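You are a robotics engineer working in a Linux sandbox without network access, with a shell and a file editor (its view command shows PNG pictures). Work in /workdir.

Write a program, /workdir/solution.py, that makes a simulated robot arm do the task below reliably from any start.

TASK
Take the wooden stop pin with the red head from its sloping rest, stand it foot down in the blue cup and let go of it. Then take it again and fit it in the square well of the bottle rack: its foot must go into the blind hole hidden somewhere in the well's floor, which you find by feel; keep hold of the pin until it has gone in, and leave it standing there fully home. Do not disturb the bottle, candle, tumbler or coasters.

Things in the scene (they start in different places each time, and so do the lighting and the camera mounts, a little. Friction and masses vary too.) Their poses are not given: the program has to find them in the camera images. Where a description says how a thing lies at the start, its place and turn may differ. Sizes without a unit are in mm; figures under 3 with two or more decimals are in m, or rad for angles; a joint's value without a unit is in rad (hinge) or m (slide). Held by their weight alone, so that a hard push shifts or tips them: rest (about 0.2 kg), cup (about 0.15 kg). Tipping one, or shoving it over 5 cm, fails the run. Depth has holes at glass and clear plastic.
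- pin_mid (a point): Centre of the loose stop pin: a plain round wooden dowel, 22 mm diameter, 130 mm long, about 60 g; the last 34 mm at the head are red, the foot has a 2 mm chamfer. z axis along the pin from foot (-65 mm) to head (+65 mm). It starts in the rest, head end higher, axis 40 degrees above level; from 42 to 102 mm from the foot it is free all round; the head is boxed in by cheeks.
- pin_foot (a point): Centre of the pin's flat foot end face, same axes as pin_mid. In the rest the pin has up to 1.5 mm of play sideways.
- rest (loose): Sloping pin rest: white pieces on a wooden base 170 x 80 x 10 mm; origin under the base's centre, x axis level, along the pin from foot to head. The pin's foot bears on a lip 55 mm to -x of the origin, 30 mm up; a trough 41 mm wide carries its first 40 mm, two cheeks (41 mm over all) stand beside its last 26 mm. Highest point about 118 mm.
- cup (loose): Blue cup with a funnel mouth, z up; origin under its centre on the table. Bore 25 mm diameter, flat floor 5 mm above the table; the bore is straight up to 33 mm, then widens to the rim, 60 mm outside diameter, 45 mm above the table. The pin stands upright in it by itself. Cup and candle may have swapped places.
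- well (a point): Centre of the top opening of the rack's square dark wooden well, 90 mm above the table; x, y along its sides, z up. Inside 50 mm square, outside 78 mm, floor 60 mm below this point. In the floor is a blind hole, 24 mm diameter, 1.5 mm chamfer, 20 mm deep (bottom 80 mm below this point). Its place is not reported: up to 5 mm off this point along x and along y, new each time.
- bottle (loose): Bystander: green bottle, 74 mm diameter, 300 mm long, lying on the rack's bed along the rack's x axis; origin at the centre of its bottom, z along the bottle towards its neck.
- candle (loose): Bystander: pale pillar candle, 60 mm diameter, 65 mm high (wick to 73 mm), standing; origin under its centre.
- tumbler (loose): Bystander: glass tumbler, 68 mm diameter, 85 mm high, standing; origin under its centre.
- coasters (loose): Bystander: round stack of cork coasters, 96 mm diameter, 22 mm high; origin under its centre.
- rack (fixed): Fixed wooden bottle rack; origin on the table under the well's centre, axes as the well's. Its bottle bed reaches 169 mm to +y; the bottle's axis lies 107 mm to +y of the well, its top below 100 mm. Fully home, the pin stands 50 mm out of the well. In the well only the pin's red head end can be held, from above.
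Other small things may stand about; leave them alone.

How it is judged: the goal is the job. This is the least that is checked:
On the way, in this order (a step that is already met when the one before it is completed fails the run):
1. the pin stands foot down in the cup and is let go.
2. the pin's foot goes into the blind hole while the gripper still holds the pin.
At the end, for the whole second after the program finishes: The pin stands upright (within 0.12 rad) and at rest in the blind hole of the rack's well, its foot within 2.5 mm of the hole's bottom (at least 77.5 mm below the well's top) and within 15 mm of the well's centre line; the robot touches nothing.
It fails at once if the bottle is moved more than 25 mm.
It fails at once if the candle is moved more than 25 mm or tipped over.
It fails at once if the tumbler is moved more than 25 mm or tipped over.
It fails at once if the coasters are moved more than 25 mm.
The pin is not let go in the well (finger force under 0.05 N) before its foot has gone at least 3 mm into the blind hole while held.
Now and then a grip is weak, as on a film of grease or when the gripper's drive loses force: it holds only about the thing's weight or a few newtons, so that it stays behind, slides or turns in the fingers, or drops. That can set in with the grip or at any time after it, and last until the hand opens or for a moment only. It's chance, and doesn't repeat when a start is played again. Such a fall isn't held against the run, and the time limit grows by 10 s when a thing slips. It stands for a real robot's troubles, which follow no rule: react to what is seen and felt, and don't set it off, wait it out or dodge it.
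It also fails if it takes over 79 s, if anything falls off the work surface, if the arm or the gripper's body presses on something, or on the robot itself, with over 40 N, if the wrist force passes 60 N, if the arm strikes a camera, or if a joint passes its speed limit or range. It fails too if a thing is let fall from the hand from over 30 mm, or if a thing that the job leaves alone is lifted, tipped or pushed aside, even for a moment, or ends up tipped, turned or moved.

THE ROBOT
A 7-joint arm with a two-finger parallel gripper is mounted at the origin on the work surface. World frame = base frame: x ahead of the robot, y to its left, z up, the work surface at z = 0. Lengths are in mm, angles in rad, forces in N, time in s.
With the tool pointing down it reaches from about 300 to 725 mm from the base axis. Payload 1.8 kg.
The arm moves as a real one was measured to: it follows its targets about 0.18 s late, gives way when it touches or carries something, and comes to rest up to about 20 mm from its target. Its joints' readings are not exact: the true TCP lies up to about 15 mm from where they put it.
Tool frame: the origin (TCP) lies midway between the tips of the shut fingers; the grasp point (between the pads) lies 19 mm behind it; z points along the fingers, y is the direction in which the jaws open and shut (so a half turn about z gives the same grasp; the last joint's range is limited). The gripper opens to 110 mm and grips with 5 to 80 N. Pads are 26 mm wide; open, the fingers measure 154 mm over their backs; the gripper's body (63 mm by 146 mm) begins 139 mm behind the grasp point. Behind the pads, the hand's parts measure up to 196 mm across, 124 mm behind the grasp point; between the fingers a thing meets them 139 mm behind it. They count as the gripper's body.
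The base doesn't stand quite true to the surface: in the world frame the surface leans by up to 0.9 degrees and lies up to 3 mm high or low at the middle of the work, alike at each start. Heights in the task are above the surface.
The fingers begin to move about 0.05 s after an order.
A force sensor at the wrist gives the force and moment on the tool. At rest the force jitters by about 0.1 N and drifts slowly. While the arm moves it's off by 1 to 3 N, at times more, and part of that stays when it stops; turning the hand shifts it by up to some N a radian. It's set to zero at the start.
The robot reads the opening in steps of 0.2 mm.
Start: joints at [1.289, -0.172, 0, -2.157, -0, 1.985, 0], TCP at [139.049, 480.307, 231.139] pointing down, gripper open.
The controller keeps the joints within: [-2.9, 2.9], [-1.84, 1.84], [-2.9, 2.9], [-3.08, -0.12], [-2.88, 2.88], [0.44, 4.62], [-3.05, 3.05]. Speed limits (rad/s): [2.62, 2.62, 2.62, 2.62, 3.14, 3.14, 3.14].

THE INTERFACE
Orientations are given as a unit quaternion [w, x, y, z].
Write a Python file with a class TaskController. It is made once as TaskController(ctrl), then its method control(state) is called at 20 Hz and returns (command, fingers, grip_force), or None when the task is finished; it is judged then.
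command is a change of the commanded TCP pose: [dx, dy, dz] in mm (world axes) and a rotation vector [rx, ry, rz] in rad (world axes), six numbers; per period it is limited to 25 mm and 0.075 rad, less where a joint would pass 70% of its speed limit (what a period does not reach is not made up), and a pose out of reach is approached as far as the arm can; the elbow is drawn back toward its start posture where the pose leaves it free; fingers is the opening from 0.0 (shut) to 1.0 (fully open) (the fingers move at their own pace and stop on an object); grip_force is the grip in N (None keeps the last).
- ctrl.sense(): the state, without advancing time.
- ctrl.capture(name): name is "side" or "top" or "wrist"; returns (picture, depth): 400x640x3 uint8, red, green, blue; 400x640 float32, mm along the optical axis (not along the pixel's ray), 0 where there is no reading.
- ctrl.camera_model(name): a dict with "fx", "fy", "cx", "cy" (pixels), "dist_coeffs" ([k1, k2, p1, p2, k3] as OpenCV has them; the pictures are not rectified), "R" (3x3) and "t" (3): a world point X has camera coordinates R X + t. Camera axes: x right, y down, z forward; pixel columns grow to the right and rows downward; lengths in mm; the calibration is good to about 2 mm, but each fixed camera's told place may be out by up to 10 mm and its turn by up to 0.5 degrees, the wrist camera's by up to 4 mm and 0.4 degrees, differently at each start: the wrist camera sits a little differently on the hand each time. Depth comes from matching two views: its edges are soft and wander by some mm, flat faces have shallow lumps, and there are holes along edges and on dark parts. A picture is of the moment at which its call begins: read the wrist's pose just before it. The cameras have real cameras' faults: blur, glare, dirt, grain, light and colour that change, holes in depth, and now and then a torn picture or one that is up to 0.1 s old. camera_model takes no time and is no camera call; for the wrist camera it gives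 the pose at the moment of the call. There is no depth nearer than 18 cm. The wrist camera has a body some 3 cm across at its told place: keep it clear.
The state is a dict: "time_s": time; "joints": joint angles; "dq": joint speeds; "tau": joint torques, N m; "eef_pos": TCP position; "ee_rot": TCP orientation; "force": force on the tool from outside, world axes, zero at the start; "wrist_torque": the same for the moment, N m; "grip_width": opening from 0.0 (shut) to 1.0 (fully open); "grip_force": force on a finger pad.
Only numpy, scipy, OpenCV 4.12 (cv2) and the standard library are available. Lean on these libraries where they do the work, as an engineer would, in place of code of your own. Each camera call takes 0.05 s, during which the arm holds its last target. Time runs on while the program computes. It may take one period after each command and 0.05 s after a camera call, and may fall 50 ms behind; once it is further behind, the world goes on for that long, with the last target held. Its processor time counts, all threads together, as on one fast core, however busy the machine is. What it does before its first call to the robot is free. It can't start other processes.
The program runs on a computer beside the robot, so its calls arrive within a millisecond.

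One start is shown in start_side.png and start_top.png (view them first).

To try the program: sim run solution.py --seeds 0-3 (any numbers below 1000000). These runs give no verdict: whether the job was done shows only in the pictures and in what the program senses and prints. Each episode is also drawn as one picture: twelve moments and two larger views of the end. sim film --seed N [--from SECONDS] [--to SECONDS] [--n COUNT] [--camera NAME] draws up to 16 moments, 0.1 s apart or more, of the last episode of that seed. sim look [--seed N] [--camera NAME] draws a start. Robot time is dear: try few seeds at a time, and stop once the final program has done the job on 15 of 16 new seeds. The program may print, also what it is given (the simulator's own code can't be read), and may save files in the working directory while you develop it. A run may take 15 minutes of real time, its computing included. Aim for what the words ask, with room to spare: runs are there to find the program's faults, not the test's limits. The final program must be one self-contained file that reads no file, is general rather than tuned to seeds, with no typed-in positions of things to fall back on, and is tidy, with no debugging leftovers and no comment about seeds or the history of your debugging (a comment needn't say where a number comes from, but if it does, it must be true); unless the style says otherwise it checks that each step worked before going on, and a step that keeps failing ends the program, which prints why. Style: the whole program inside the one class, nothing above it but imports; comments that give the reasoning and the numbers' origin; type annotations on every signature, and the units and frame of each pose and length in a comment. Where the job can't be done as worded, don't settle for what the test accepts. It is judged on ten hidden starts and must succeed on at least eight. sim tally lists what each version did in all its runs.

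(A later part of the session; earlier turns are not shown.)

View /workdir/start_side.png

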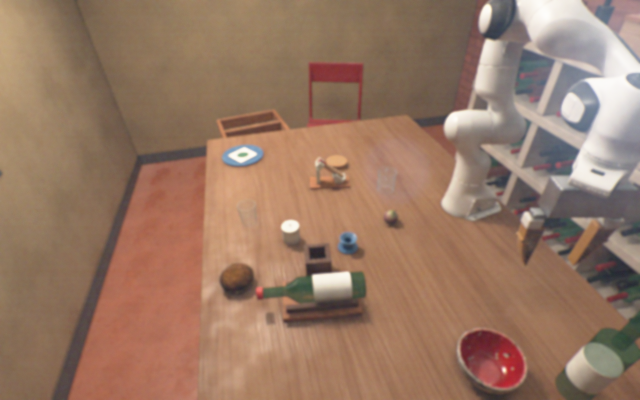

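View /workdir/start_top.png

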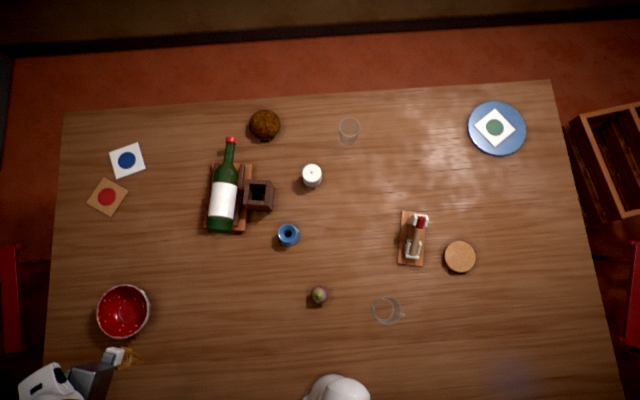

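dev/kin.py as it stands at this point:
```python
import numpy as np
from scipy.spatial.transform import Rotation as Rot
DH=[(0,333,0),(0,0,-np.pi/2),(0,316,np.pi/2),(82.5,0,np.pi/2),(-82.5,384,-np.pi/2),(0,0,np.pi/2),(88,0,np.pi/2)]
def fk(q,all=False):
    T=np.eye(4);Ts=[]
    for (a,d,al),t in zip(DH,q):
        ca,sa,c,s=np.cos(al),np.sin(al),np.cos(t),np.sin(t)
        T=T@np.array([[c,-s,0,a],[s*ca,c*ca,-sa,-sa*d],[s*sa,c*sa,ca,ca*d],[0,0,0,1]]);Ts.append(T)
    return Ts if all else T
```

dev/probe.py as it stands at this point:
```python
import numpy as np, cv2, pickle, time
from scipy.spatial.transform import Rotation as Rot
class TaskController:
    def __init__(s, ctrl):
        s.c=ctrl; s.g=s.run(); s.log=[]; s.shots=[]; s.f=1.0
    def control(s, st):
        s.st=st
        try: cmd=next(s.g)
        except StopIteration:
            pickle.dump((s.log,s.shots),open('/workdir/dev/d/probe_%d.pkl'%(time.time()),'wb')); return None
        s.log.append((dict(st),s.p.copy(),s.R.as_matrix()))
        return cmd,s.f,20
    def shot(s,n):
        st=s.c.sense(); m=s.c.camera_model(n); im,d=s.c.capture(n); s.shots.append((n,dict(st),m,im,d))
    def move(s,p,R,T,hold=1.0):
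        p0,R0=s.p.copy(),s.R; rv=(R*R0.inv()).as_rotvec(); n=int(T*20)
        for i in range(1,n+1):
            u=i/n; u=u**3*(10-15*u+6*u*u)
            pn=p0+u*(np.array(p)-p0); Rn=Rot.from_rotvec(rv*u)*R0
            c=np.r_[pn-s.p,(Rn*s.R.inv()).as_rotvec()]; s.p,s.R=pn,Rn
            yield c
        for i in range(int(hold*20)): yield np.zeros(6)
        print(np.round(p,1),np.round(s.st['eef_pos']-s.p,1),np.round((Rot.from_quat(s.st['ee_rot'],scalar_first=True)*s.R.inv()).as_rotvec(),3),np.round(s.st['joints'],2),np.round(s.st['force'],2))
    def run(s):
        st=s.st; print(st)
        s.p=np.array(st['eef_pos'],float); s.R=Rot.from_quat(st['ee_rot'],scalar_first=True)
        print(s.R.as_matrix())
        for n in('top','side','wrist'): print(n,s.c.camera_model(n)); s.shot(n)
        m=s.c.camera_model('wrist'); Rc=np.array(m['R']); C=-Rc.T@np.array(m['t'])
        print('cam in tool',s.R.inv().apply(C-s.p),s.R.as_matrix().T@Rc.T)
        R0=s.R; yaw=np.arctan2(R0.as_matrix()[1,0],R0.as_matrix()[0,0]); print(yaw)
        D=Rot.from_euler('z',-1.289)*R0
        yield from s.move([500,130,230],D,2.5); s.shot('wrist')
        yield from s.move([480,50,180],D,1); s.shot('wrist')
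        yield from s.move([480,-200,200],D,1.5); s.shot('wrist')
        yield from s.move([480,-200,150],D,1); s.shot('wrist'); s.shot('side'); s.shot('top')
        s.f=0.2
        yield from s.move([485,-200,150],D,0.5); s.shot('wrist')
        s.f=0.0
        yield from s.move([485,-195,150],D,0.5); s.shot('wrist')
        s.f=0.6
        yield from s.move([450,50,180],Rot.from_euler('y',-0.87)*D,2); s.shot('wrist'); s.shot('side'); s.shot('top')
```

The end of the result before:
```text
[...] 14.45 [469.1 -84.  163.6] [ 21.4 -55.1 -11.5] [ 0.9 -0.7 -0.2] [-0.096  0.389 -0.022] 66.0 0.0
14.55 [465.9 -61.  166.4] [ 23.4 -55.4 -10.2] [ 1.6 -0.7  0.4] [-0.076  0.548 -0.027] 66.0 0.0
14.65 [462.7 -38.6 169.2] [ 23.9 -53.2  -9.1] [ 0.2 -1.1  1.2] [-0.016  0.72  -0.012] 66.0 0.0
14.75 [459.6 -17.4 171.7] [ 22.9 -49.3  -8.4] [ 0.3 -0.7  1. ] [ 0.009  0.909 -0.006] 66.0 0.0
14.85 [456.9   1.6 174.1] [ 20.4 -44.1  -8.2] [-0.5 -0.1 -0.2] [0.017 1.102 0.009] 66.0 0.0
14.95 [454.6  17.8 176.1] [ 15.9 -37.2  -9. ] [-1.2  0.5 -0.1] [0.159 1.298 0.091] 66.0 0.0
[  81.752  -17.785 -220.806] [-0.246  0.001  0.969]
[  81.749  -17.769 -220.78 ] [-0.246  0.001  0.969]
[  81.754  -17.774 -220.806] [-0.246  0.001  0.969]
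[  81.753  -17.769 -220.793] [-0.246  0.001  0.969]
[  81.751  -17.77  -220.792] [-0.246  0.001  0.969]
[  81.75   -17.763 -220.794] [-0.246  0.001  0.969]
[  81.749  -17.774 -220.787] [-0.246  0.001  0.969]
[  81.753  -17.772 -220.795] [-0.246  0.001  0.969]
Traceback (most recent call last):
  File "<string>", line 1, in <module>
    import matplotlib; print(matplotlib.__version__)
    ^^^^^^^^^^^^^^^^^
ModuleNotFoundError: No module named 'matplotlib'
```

```bash
cd /workdir; cat > dev/grab.py <<'E'
import pickle,time
class TaskController:
    def __init__(s,c): s.c=c
    def control(s,st):
        sh=[]
        for n in('top','top','top','side'):
            m=s.c.camera_model(n); im,d=s.c.capture(n); sh.append((n,dict(st),m,im,d))
        k='%.0f'%(abs(sh[0][2]['t'][1])*1000)
        print(k)
        pickle.dump(([],sh),open('/workdir/dev/d/top_%s.pkl'%k,'wb'))
E
sim run dev/grab.py --seeds 0-23 | grep -v -e peaks -e drawn -e printed | paste - - ; python3 - <<'E'
import pickle,glob,cv2,numpy as np
log,sh=pickle.load(open(glob.glob('dev/d/probe_*')[0],'rb'))
a=sh[6][3][10:200,330:540]; b=sh[11-1][3][0:190,330:540]; c=sh[11][3][100:290,430:640] if sh[11][0]=='wrist' else sh[10][3][100:290,430:640]
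cv2.imwrite('m.png',cv2.resize(np.hstack([a,c])[...,::-1],None,fx=3.5,fy=3.5,interpolation=cv2.INTER_CUBIC))
E
```

View /workdir/m.png

```text
seed 0: ran (1.5 s)	    566398
seed 1: ran (1.5 s)	    554890
seed 2: ran (1.5 s)	    567438
seed 3: ran (1.5 s)	    546624
seed 4: ran (1.5 s)	    560639
seed 5: ran (1.5 s)	    552246
seed 6: ran (1.5 s)	    567742
seed 7: ran (1.5 s)	    559337
seed 8: ran (1.5 s)	    562170
seed 9: ran (1.5 s)	    575116
seed 10: ran (1.5 s)	    543274
seed 11: ran (1.5 s)	    554322
seed 12: ran (1.5 s)	    557512
seed 13: ran (1.5 s)	    567463
seed 14: ran (1.5 s)	    543831
seed 15: ran (1.5 s)	    550255
seed 16: ran (1.5 s)	    563722
seed 17: ran (1.5 s)	    547746
seed 18: ran (1.5 s)	    542638
seed 19: ran (1.5 s)	    579157
seed 20: ran (1.5 s)	    552140
seed 21: ran (1.5 s)	    575269
seed 22: ran (1.5 s)	    556484
seed 23: ran (1.5 s)	    544786
24 run
```

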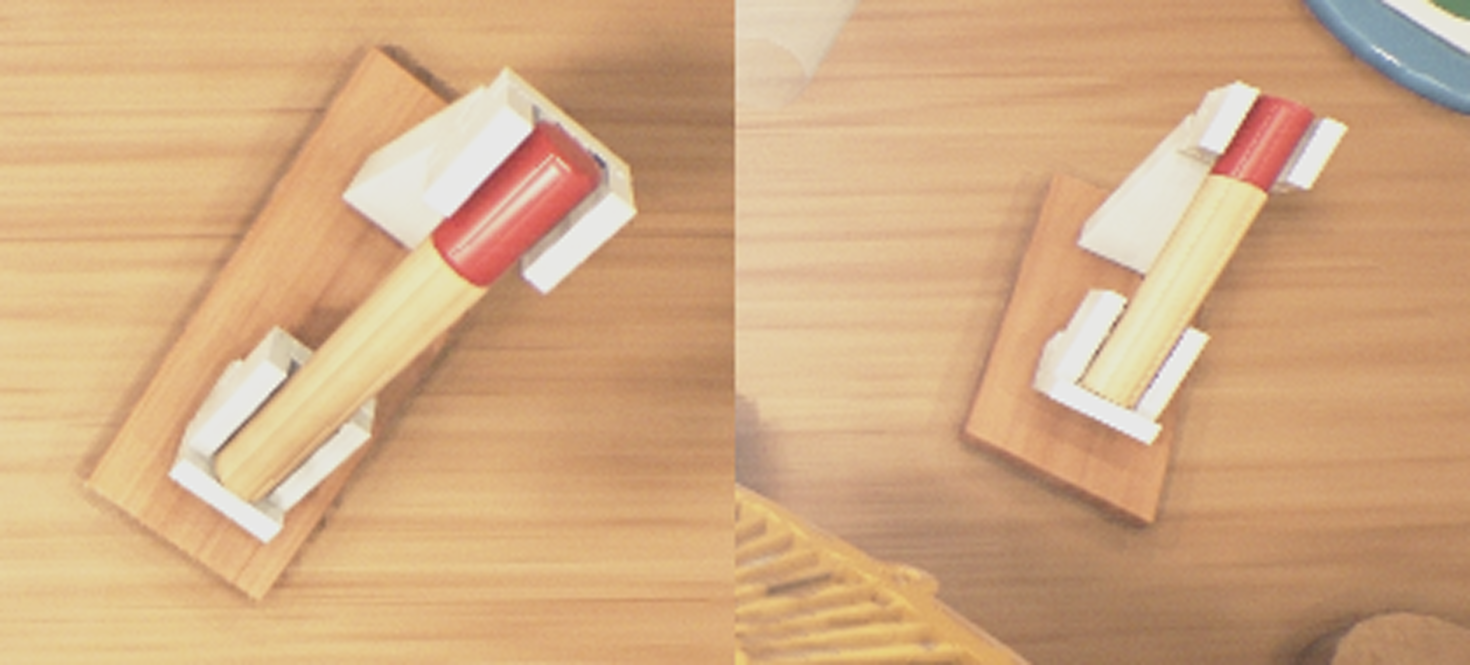

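```bash
cd /workdir; cat > dev/common.py <<'E'
import pickle,glob,cv2,numpy as np
from scipy.spatial.transform import Rotation as Rot
np.set_printoptions(precision=2,suppress=True,linewidth=200)
def rays(m):
    K=np.array([[m['fx'],0,m['cx']],[0,m['fy'],m['cy']],[0,0,1]])
    uv=np.stack(np.meshgrid(np.arange(640.),np.arange(400.)),-1).reshape(-1,1,2)
    n=cv2.undistortPoints(uv,K,np.array(m['dist_coeffs'])).reshape(400,640,2)
    return np.dstack([n,np.ones((400,640))])
def cloud(m,d): return (rays(m)*d[...,None]-m['t'])@m['R']
def plane(P,ok):
    Q=P[ok&(abs(P[...,2])<35)&(P[...,0]>200)&(P[...,0]<800)&(abs(P[...,1])<500)][::7]
    A=np.c_[Q[:,:2],np.ones(len(Q))];k=np.ones(len(Q),bool)
    for t in(12,6,4,3,3):
        c=np.linalg.lstsq(A[k],Q[k,2],rcond=None)[0];r=Q[:,2]-A@c;k=abs(r)<t
    return c,r[k].std()
SEEDS=dict(zip(range(24),'566398 554890 567438 546624 560639 552246 567742 559337 562170 575116 543274 554322 557512 567463 543831 550255 563722 547746 542638 579157 552140 575269 556484 544786'.split()))
def top(seed): return pickle.load(open('dev/d/top_%s.pkl'%SEEDS[seed],'rb'))[1]
E
cat > dev/a2.py <<'E'
from common import *
T=[];C=[]
for s in range(24):
    n,st,m,im,d=top(s)[0]
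    P=cloud(m,d);c,sd=plane(P,d>0);h=P[...,2]-P[...,0]*c[0]-P[...,1]*c[1]-c[2]
    print(s,c*[1000,1000,1],c@[550,0,1],sd)
    v=cv2.applyColorMap(np.clip(h*2,0,255).astype(np.uint8),cv2.COLORMAP_TURBO);v[d==0]=0
    T.append(v[100:300,160:480]);C.append(im[100:300,160:480,::-1])
cv2.imwrite('m.png',np.vstack([np.hstack(T[i:i+4]) for i in range(0,24,4)]))
cv2.imwrite('m1.png',np.vstack([np.hstack(C[i:i+4]) for i in range(0,24,4)]))
log,sh=pickle.load(open(glob.glob('dev/d/probe_*')[0],'rb'))
for n,st,m,im,d in sh:
    if n=='wrist':
        P=cloud(m,d)
        try: c,sd=plane(P,d>0);print(st['eef_pos'],c*[1000,1000,1],c@[550,-100,1],sd)
        except: pass
E
python3 dev/a2.py
```

View /workdir/m.png

View /workdir/m1.png

```text
0 [-12.18  -0.76   7.94] 1.243970128516974 1.5608133781145979
1 [-14.09   3.9    3.16] -4.58488070251266 1.5765401041431337
2 [-8.26 -1.61 13.35] 8.79999591028652 1.5709220687964378
3 [-12.73  -8.45  10.15] 3.1447590815968605 1.5795206263370274
4 [-12.69   0.15  -6.83] -13.811175057694479 1.6003664858585631
5 [-12.84  -2.08  -0.87] -7.934052879920859 1.5877578001237151
6 [-9.52 -6.69  4.56] -0.6763191695429711 1.572556069277665
7 [-4.37 -3.08 -1.28] -3.690088274833448 1.5653977426593813
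8 [-11.02  -4.5    6.74] 0.6797694131642462 1.5825942512044129
9 [-8.58 -3.3   2.99] -1.7314039321068226 1.5756690783402894
10 [-12.63   4.62   3.67] -3.276222263375021 1.5957923634724953
11 [-16.45  -3.38   6.27] -2.7776020525315053 1.5874430755075408
12 [-7.21  1.58 -1.06] -5.025687960772177 1.5688336565573933
13 [-2.48  1.09  3.55] 2.185655158603703 1.5704700605582087
14 [-11.16  -3.76   9.63] 3.488980321166828 1.5625350235939963
15 [-15.79   1.12   8.7 ] 0.010570132846599023 1.5718509891063353
16 [-11.14  -8.68   3.33] -2.800458926534459 1.591361559745207
17 [-15.57   0.32   5.53] -3.030964924837818 1.5791202124796362
18 [-10.79   3.39  -9.04] -14.97409659665452 1.5710273136862234
19 [-7.27 -0.31  0.24] -3.763251177309915 1.5912244127154553
20 [-14.5   -9.8   11.46] 3.488442265686931 1.5757616378719788
21 [-5.7   3.12  6.07] 2.9381947560456427 1.5757708481999473
22 [-8.81 -1.12  8.03] 3.188207775066709 1.582008982107074
23 [-9.88 -0.71  1.15] -4.285198948849325 1.5850494473068448
[138.93 479.86 229.61] [10.37  7.36  1.34] 6.311850809715654 1.0308436213961285
[494.94 126.12 227.14] [  9.71 -14.43   0.21] 6.997266410281883 1.0413374308156638
[481.33  49.45 176.89] [  7.02 -15.98   0.75] 6.211699366617284 0.9340457820265088
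[ 477.12 -199.95  197.01] [ -4.09 -22.87   1.56] 1.5969961530782908 0.9757569036664872
[ 475.98 -200.54  149.53] [ -3.98 -22.39   1.62] 1.6749470432768463 0.8755782290466059
[ 477.64 -198.96  149.84] [ -4.08 -22.59   1.7 ] 1.7170447968734617 0.8763400195474685
[ 479.33 -194.9   149.88] [ -3.85 -22.6    1.65] 1.7894482737808892 0.8779452693998617
[456.8   29.22 181.73] [  3.07 -13.16   3.17] 6.169023460266912 0.9553500011952647
```

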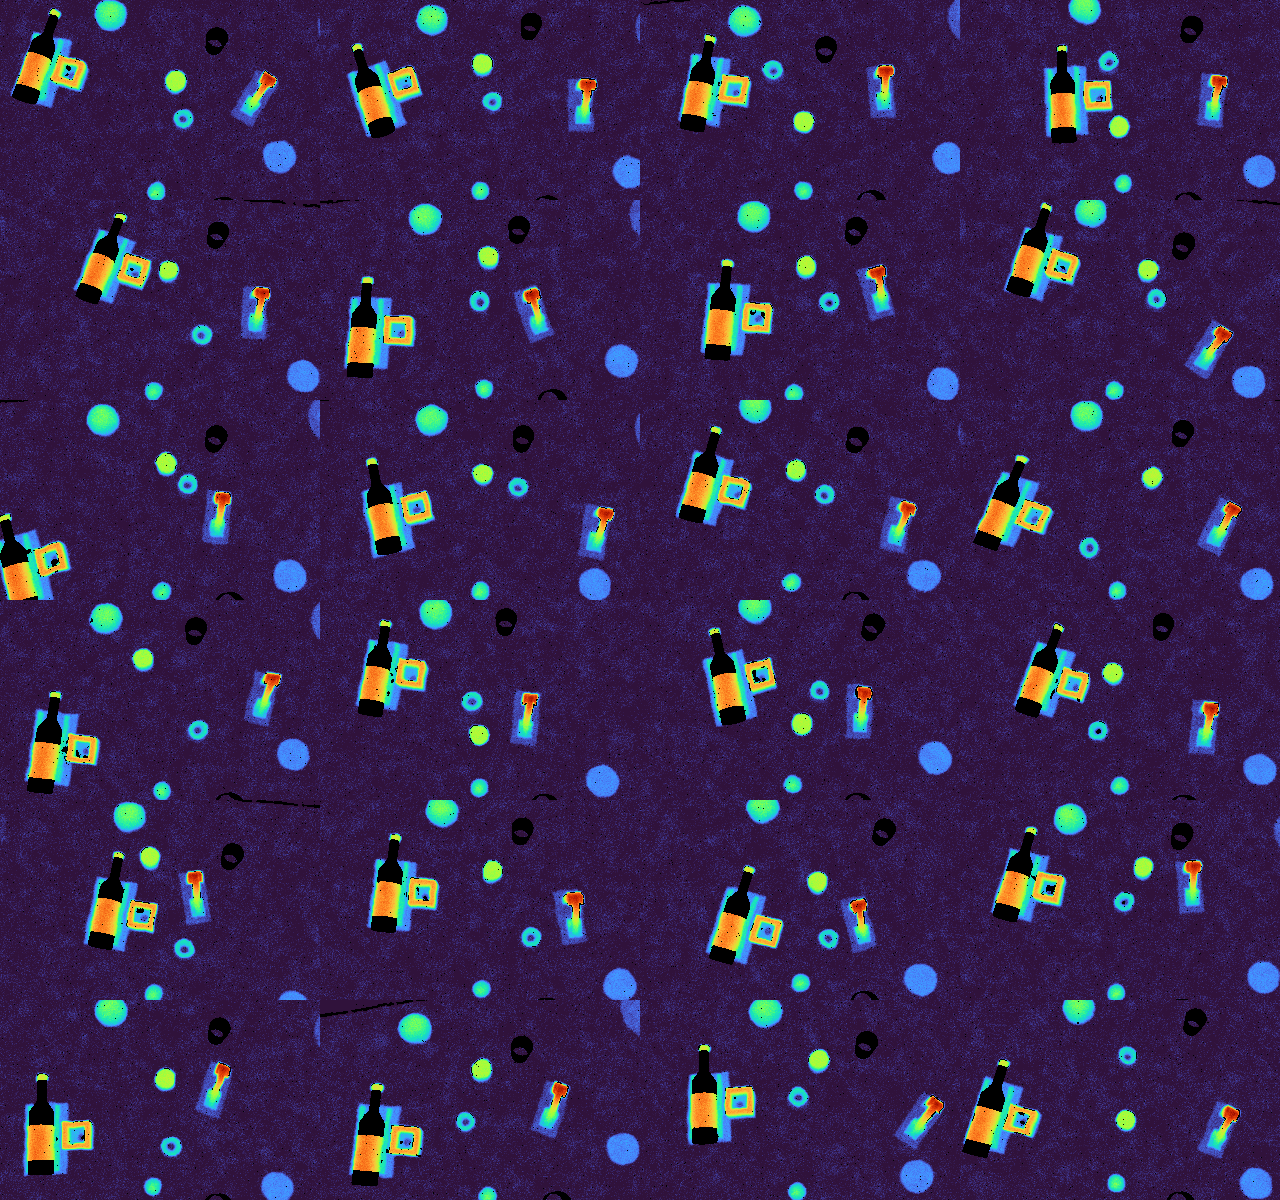

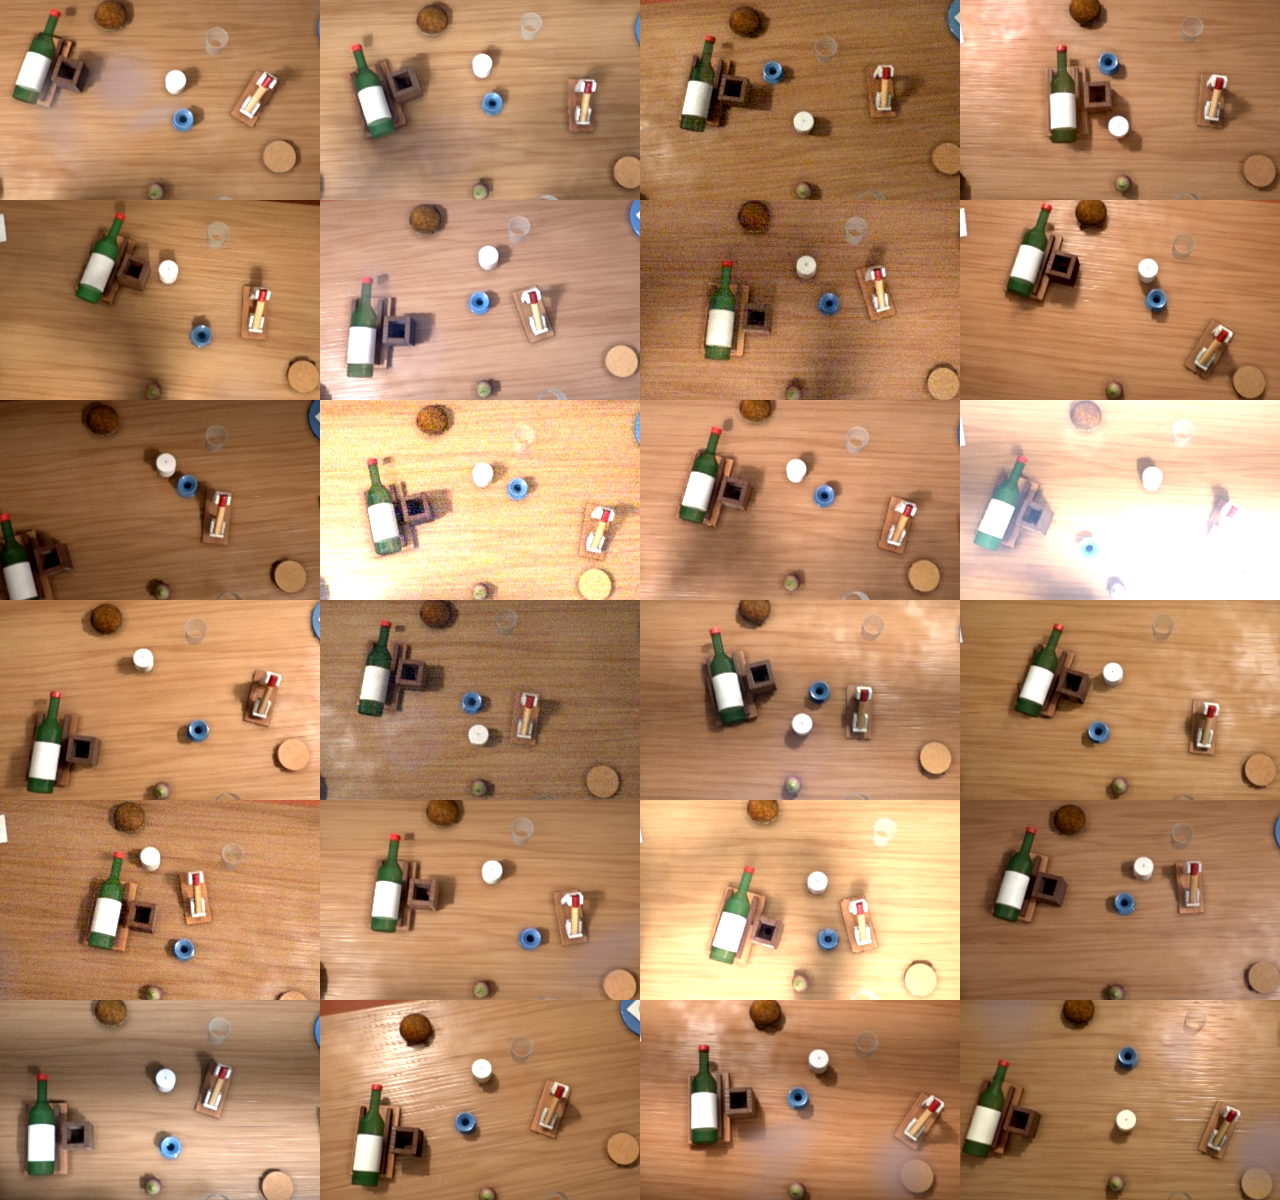

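```bash
cd /workdir; python3 - <<'E'
s=open('dev/probe.py').read()
i=s.index("        yield from s.move([500,130,230]")
s=s[:i].replace('probe_%d','ident_%d').replace("print(st)","pass").replace("print(n,s.c.camera_model(n)); ","")+'''        yield from s.move([520,60,220],D,2.5,1)
        rng=np.random.default_rng(0)
        for k in range(16):
            base=D if k<10 else Rot.from_euler('z',0.9)*Rot.from_euler('y',-0.87)*D
            a=25 if k%2 else 12
            yield from s.move(np.array([520,60,220])+rng.uniform(-a,a,3),Rot.from_rotvec(rng.uniform(-a,a,3)/400)*base,2.5 if k==10 else 1.2,0.5)
        s.shot('wrist')
'''
open('dev/ident.py','w').write(s)
E
sim run dev/ident.py --seeds 1
cat > dev/a3.py <<'E'
from common import *
from kin import *
from scipy.optimize import least_squares
np.set_printoptions(precision=4)
def jac(q):
    Ts=fk(q,True);p=Ts[-1][:3,3]+348.3*Ts[-1][:3,2]
    return np.array([np.r_[np.cross(T[:3,2],p-T[:3,3]),T[:3,2]] for T in Ts]).T
for f in glob.glob('dev/d/ident_*')+glob.glob('dev/d/probe_*'):
    log,_=pickle.load(open(f,'rb'))
    log=log[:260] if 'probe' in f else log
    q=np.array([l[0]['joints'] for l in log]);dq=np.array([l[0]['dq'] for l in log]);ddq=np.gradient(dq,0.05,axis=0)
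    X=[];Y=[];W=np.array([1,1,1,300,300,300])
    for i in range(60,len(log)-1):
        st=log[i][0];_,p,R=log[i-1]
        e=np.r_[p-st['eef_pos'],(Rot.from_matrix(R)*Rot.from_quat(st['ee_rot'],scalar_first=True).inv()).as_rotvec()]
        J=jac(q[i])*W[:,None]
        # play-like friction state
        X.append((J,i));Y.append(e*W)
    for x0 in (0.0003,0.001,0.002,0.004):
        z=np.zeros((len(q),7))
        for i in range(1,len(q)):
            d=q[i]-q[i-1];z[i]=np.sign(d)+(z[i-1]-np.sign(d))*np.exp(-abs(d)/x0)
        A=np.vstack([np.hstack([J*z[i],J*dq[i],J*ddq[i],J]) for J,i in X]);y=np.concatenate(Y)
        c=np.linalg.lstsq(A,y,rcond=None)[0];print(x0,c.reshape(4,7),(y-A@c).reshape(-1,6).std(0),sep='\n')
E
python3 dev/a3.py
```

```text
seed 1: ran (33.5 s)
  peaks (forces smoothed over 0.04 s; joint_speed as a share of its limit): {'wrist_N': 1.09, 'joint_speed': 0.51}
  printed:
    [[ 2.78074425e-01  9.60559209e-01 -7.87385363e-04]
     [ 9.60555380e-01 -2.78075540e-01 -2.71221992e-03]
     [-2.82420043e-03 -2.12825158e-06 -9.99996012e-01]]
    cam in tool [  81.75114302  -17.77163973 -220.80087748] [[ 2.70298434e-05 -9.69159502e-01 -2.46434290e-01]
     [ 9.99999771e-01 -1.40534902e-04  6.62369565e-04]
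     [-6.76574376e-04 -2.46434251e-01  9.69159276e-01]]
    1.289006285565522
    [520  60 220] [-5.3 -2.9 -2.6] [-0.008 -0.005  0.019] [ 0.42 -0.11 -0.3  -2.12 -0.05  2.02  0.13] [-0.46  0.15 -0.14]
    [523.3  54.5 209. ] [-5.7  0.9 -3.1] [-0.001 -0.005 -0.007] [ 0.29 -0.07 -0.17 -2.11 -0.04  2.02  0.13] [-0.44  0.08  0.03]
    [525.3  71.5 222.2] [-1.7 -3.1 -4.2] [-0.011 -0.019  0.02 ] [ 0.21 -0.06 -0.11 -2.06  0.04  1.98  0.13] [-0.29 -0.06 -0.15]
    [528.6  48.8 225.5] [-1.4  6.2 -5.3] [ 0.014 -0.012 -0.02 ] [ 0.17 -0.06 -0.07 -2.06 -0.01  1.98  0.13] [-0.45  0.08  0.14]
    [510.   56.1 196.4] [-0.4  5.1 -2.8] [0.014 0.016 0.004] [ 0.17 -0.06 -0.03 -2.12 -0.03  2.02  0.13] [-0.24  0.15  0.18]
    [522.8  57.2 231.9] [ 2.9 -0.7 -7.7] [-0.019 -0.012 -0.013] [ 0.13 -0.08 -0.03 -2.07  0.01  1.99  0.1 ] [-0.53  0.02 -0.21]
    [529.4  54.4 201.8] [-2.7 -2.4  0.2] [-0.016  0.007  0.007] [ 0.12 -0.05 -0.03 -2.1   0.01  2.03  0.1 ] [-0.37  0.14 -0.05]
    [519.7  69.3 230.4] [ 2.5  3.1 -7.6] [ 0.019 -0.008  0.016] [ 0.12 -0.09  0.01 -2.08  0.01  2.    0.12] [-0.35 -0.25 -0.05]
    [524.7  51.9 214.6] [ 2.1 -0.9 -3.5] [-0.02   0.014 -0.013] [ 0.11 -0.09 -0.03 -2.12  0.03  2.05  0.07] [-0.39  0.12 -0.07]
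    [510.   68.  226.9] [ 1.7  3.5 -7.6] [ 0.02  -0.008  0.016] [ 0.12 -0.1   0.01 -2.1   0.01  1.99  0.14] [-0.15 -0.   -0.19]
    [511.8  42.5 217.5] [ 1.7 -0.9 -3.4] [-0.02   0.015 -0.012] [ 0.1  -0.13 -0.03 -2.16  0.01  2.05  0.14] [-0.41  0.12 -0.16]
    [517.7  52.8 210.2] [-3.2 -0.1 -6.5] [-0.004  0.017 -0.011] [ 0.55 -0.47 -0.78 -2.68  0.88  2.55 -1.83] [-0.66 -0.2  -0.28]
    [505.   82.1 213.3] [ 0.  -0.8  0.9] [-0.005 -0.017  0.006] [ 0.38 -0.46 -0.53 -2.69  0.9   2.51 -1.82] [-0.13 -0.32 -0.19]
    [518.6  70.9 220. ] [-7.3  0.7 -3. ] [-0.001  0.011 -0.012] [ 0.27 -0.42 -0.47 -2.66  0.99  2.44 -1.85] [-0.21 -0.08 -0.01]
    [542.4  58.  232.9] [-7.5  0.4 -3.8] [-0.004  0.014 -0.013] [ 0.16 -0.33 -0.39 -2.56  1.02  2.36 -1.87] [-0.07 -0.26 -0.08]
    [518.   65.6 225.1] [ 1.  -0.5 -6.5] [-0.     0.027 -0.001] [ 0.07 -0.35 -0.32 -2.63  1.1   2.35 -1.94] [ 0.03 -0.03 -0.35]
    [541.4  83.4 195.7] [-7.7 -0.9 -5. ] [-0.012  0.012 -0.006] [ 0.04 -0.2  -0.25 -2.54  1.13  2.3  -1.94] [-0.28 -0.21 -0.14]
seed 1 drawn, picture: /workdir/pics/film_26_1.png
1 run
0.0003
[[-0.0008  0.0041 -0.0006  0.0034  0.0107  0.0076  0.0127]
 [ 0.1621  0.2364  0.148   0.2252  0.213   0.1891  0.1886]
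 [ 0.0054  0.0192  0.0125  0.0133  0.0042  0.0096  0.0112]
 [-0.0205  0.0001  0.0161  0.008   0.0006 -0.009  -0.0053]]
[3.4029 1.6366 2.4398 2.8033 2.9597 2.3784]
0.001
[[-0.0013  0.0031 -0.0009  0.0026  0.0088  0.006   0.0093]
 [ 0.1528  0.2439  0.1417  0.2321  0.2194  0.1966  0.1918]
 [ 0.0059  0.0213  0.0139  0.0155  0.005   0.0119  0.0121]
 [-0.0178 -0.0001  0.0132  0.008   0.0006 -0.0091 -0.0065]]
[3.3866 1.6991 2.556  3.0539 3.0811 2.5851]
0.002
[[-0.0016  0.0027 -0.0013  0.0023  0.0082  0.0053  0.008 ]
 [ 0.1496  0.2479  0.1403  0.235   0.2212  0.2001  0.1929]
 [ 0.0064  0.0226  0.0148  0.017   0.0055  0.0134  0.0125]
 [-0.0164 -0.0002  0.0118  0.008   0.0007 -0.0091 -0.007 ]]
[3.3711 1.736  2.6145 3.1689 3.1582 2.6582]
0.004
[[-0.0018  0.0023 -0.0017  0.0022  0.0076  0.0048  0.0071]
 [ 0.1467  0.252   0.1394  0.2376  0.223   0.2033  0.1938]
 [ 0.007   0.0238  0.0158  0.0186  0.0059  0.015   0.0128]
 [-0.0154 -0.0003  0.0109  0.0079  0.0008 -0.0091 -0.0073]]
[3.3381 1.7729 2.6719 3.2844 3.2348 2.7172]
0.0003
[[ 0.0256  0.0036  0.0017  0.0044  0.0063  0.0097  0.0147]
 [ 0.1835  0.1836  0.1612  0.166   0.3829  0.1448  0.1816]
 [ 0.0191  0.0244  0.0149  0.0102  0.0165  0.0095  0.0151]
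 [-0.0256  0.003   0.0455  0.0085  0.013  -0.0037 -0.0159]]
[3.5679 0.9473 1.703  1.3458 2.7128 1.2971]
0.001
[[ 0.0313  0.0012  0.0013  0.0011  0.0124  0.0059  0.0138]
 [ 0.1793  0.2029  0.1693  0.1782  0.356   0.162   0.1859]
 [ 0.0186  0.0246  0.0153  0.0128  0.0209  0.0119  0.0154]
 [-0.0313  0.0037  0.0563  0.0079  0.008  -0.0034 -0.0163]]
[3.7505 0.9588 1.7405 1.3719 2.8127 1.4084]
0.002
[[ 0.0344  0.0006  0.0012  0.0003  0.0206  0.005   0.0132]
 [ 0.178   0.2064  0.1715  0.18    0.3612  0.1653  0.1875]
 [ 0.0183  0.0247  0.0157  0.0136  0.0239  0.0129  0.0157]
 [-0.0344  0.004   0.0623  0.0077  0.0005 -0.0032 -0.0168]]
[3.7577 0.9607 1.7736 1.3952 2.8429 1.4872]
0.004
[[ 0.0359  0.0003  0.0014  0.0002  0.0362  0.0048  0.0128]
 [ 0.1769  0.2086  0.1721  0.1795  0.3857  0.1659  0.1886]
 [ 0.0182  0.025   0.0162  0.0141  0.0281  0.0137  0.016 ]
 [-0.0359  0.0042  0.0649  0.0076 -0.0149 -0.0032 -0.0172]]
[3.7603 0.9542 1.7854 1.4062 2.86   1.5456]
```

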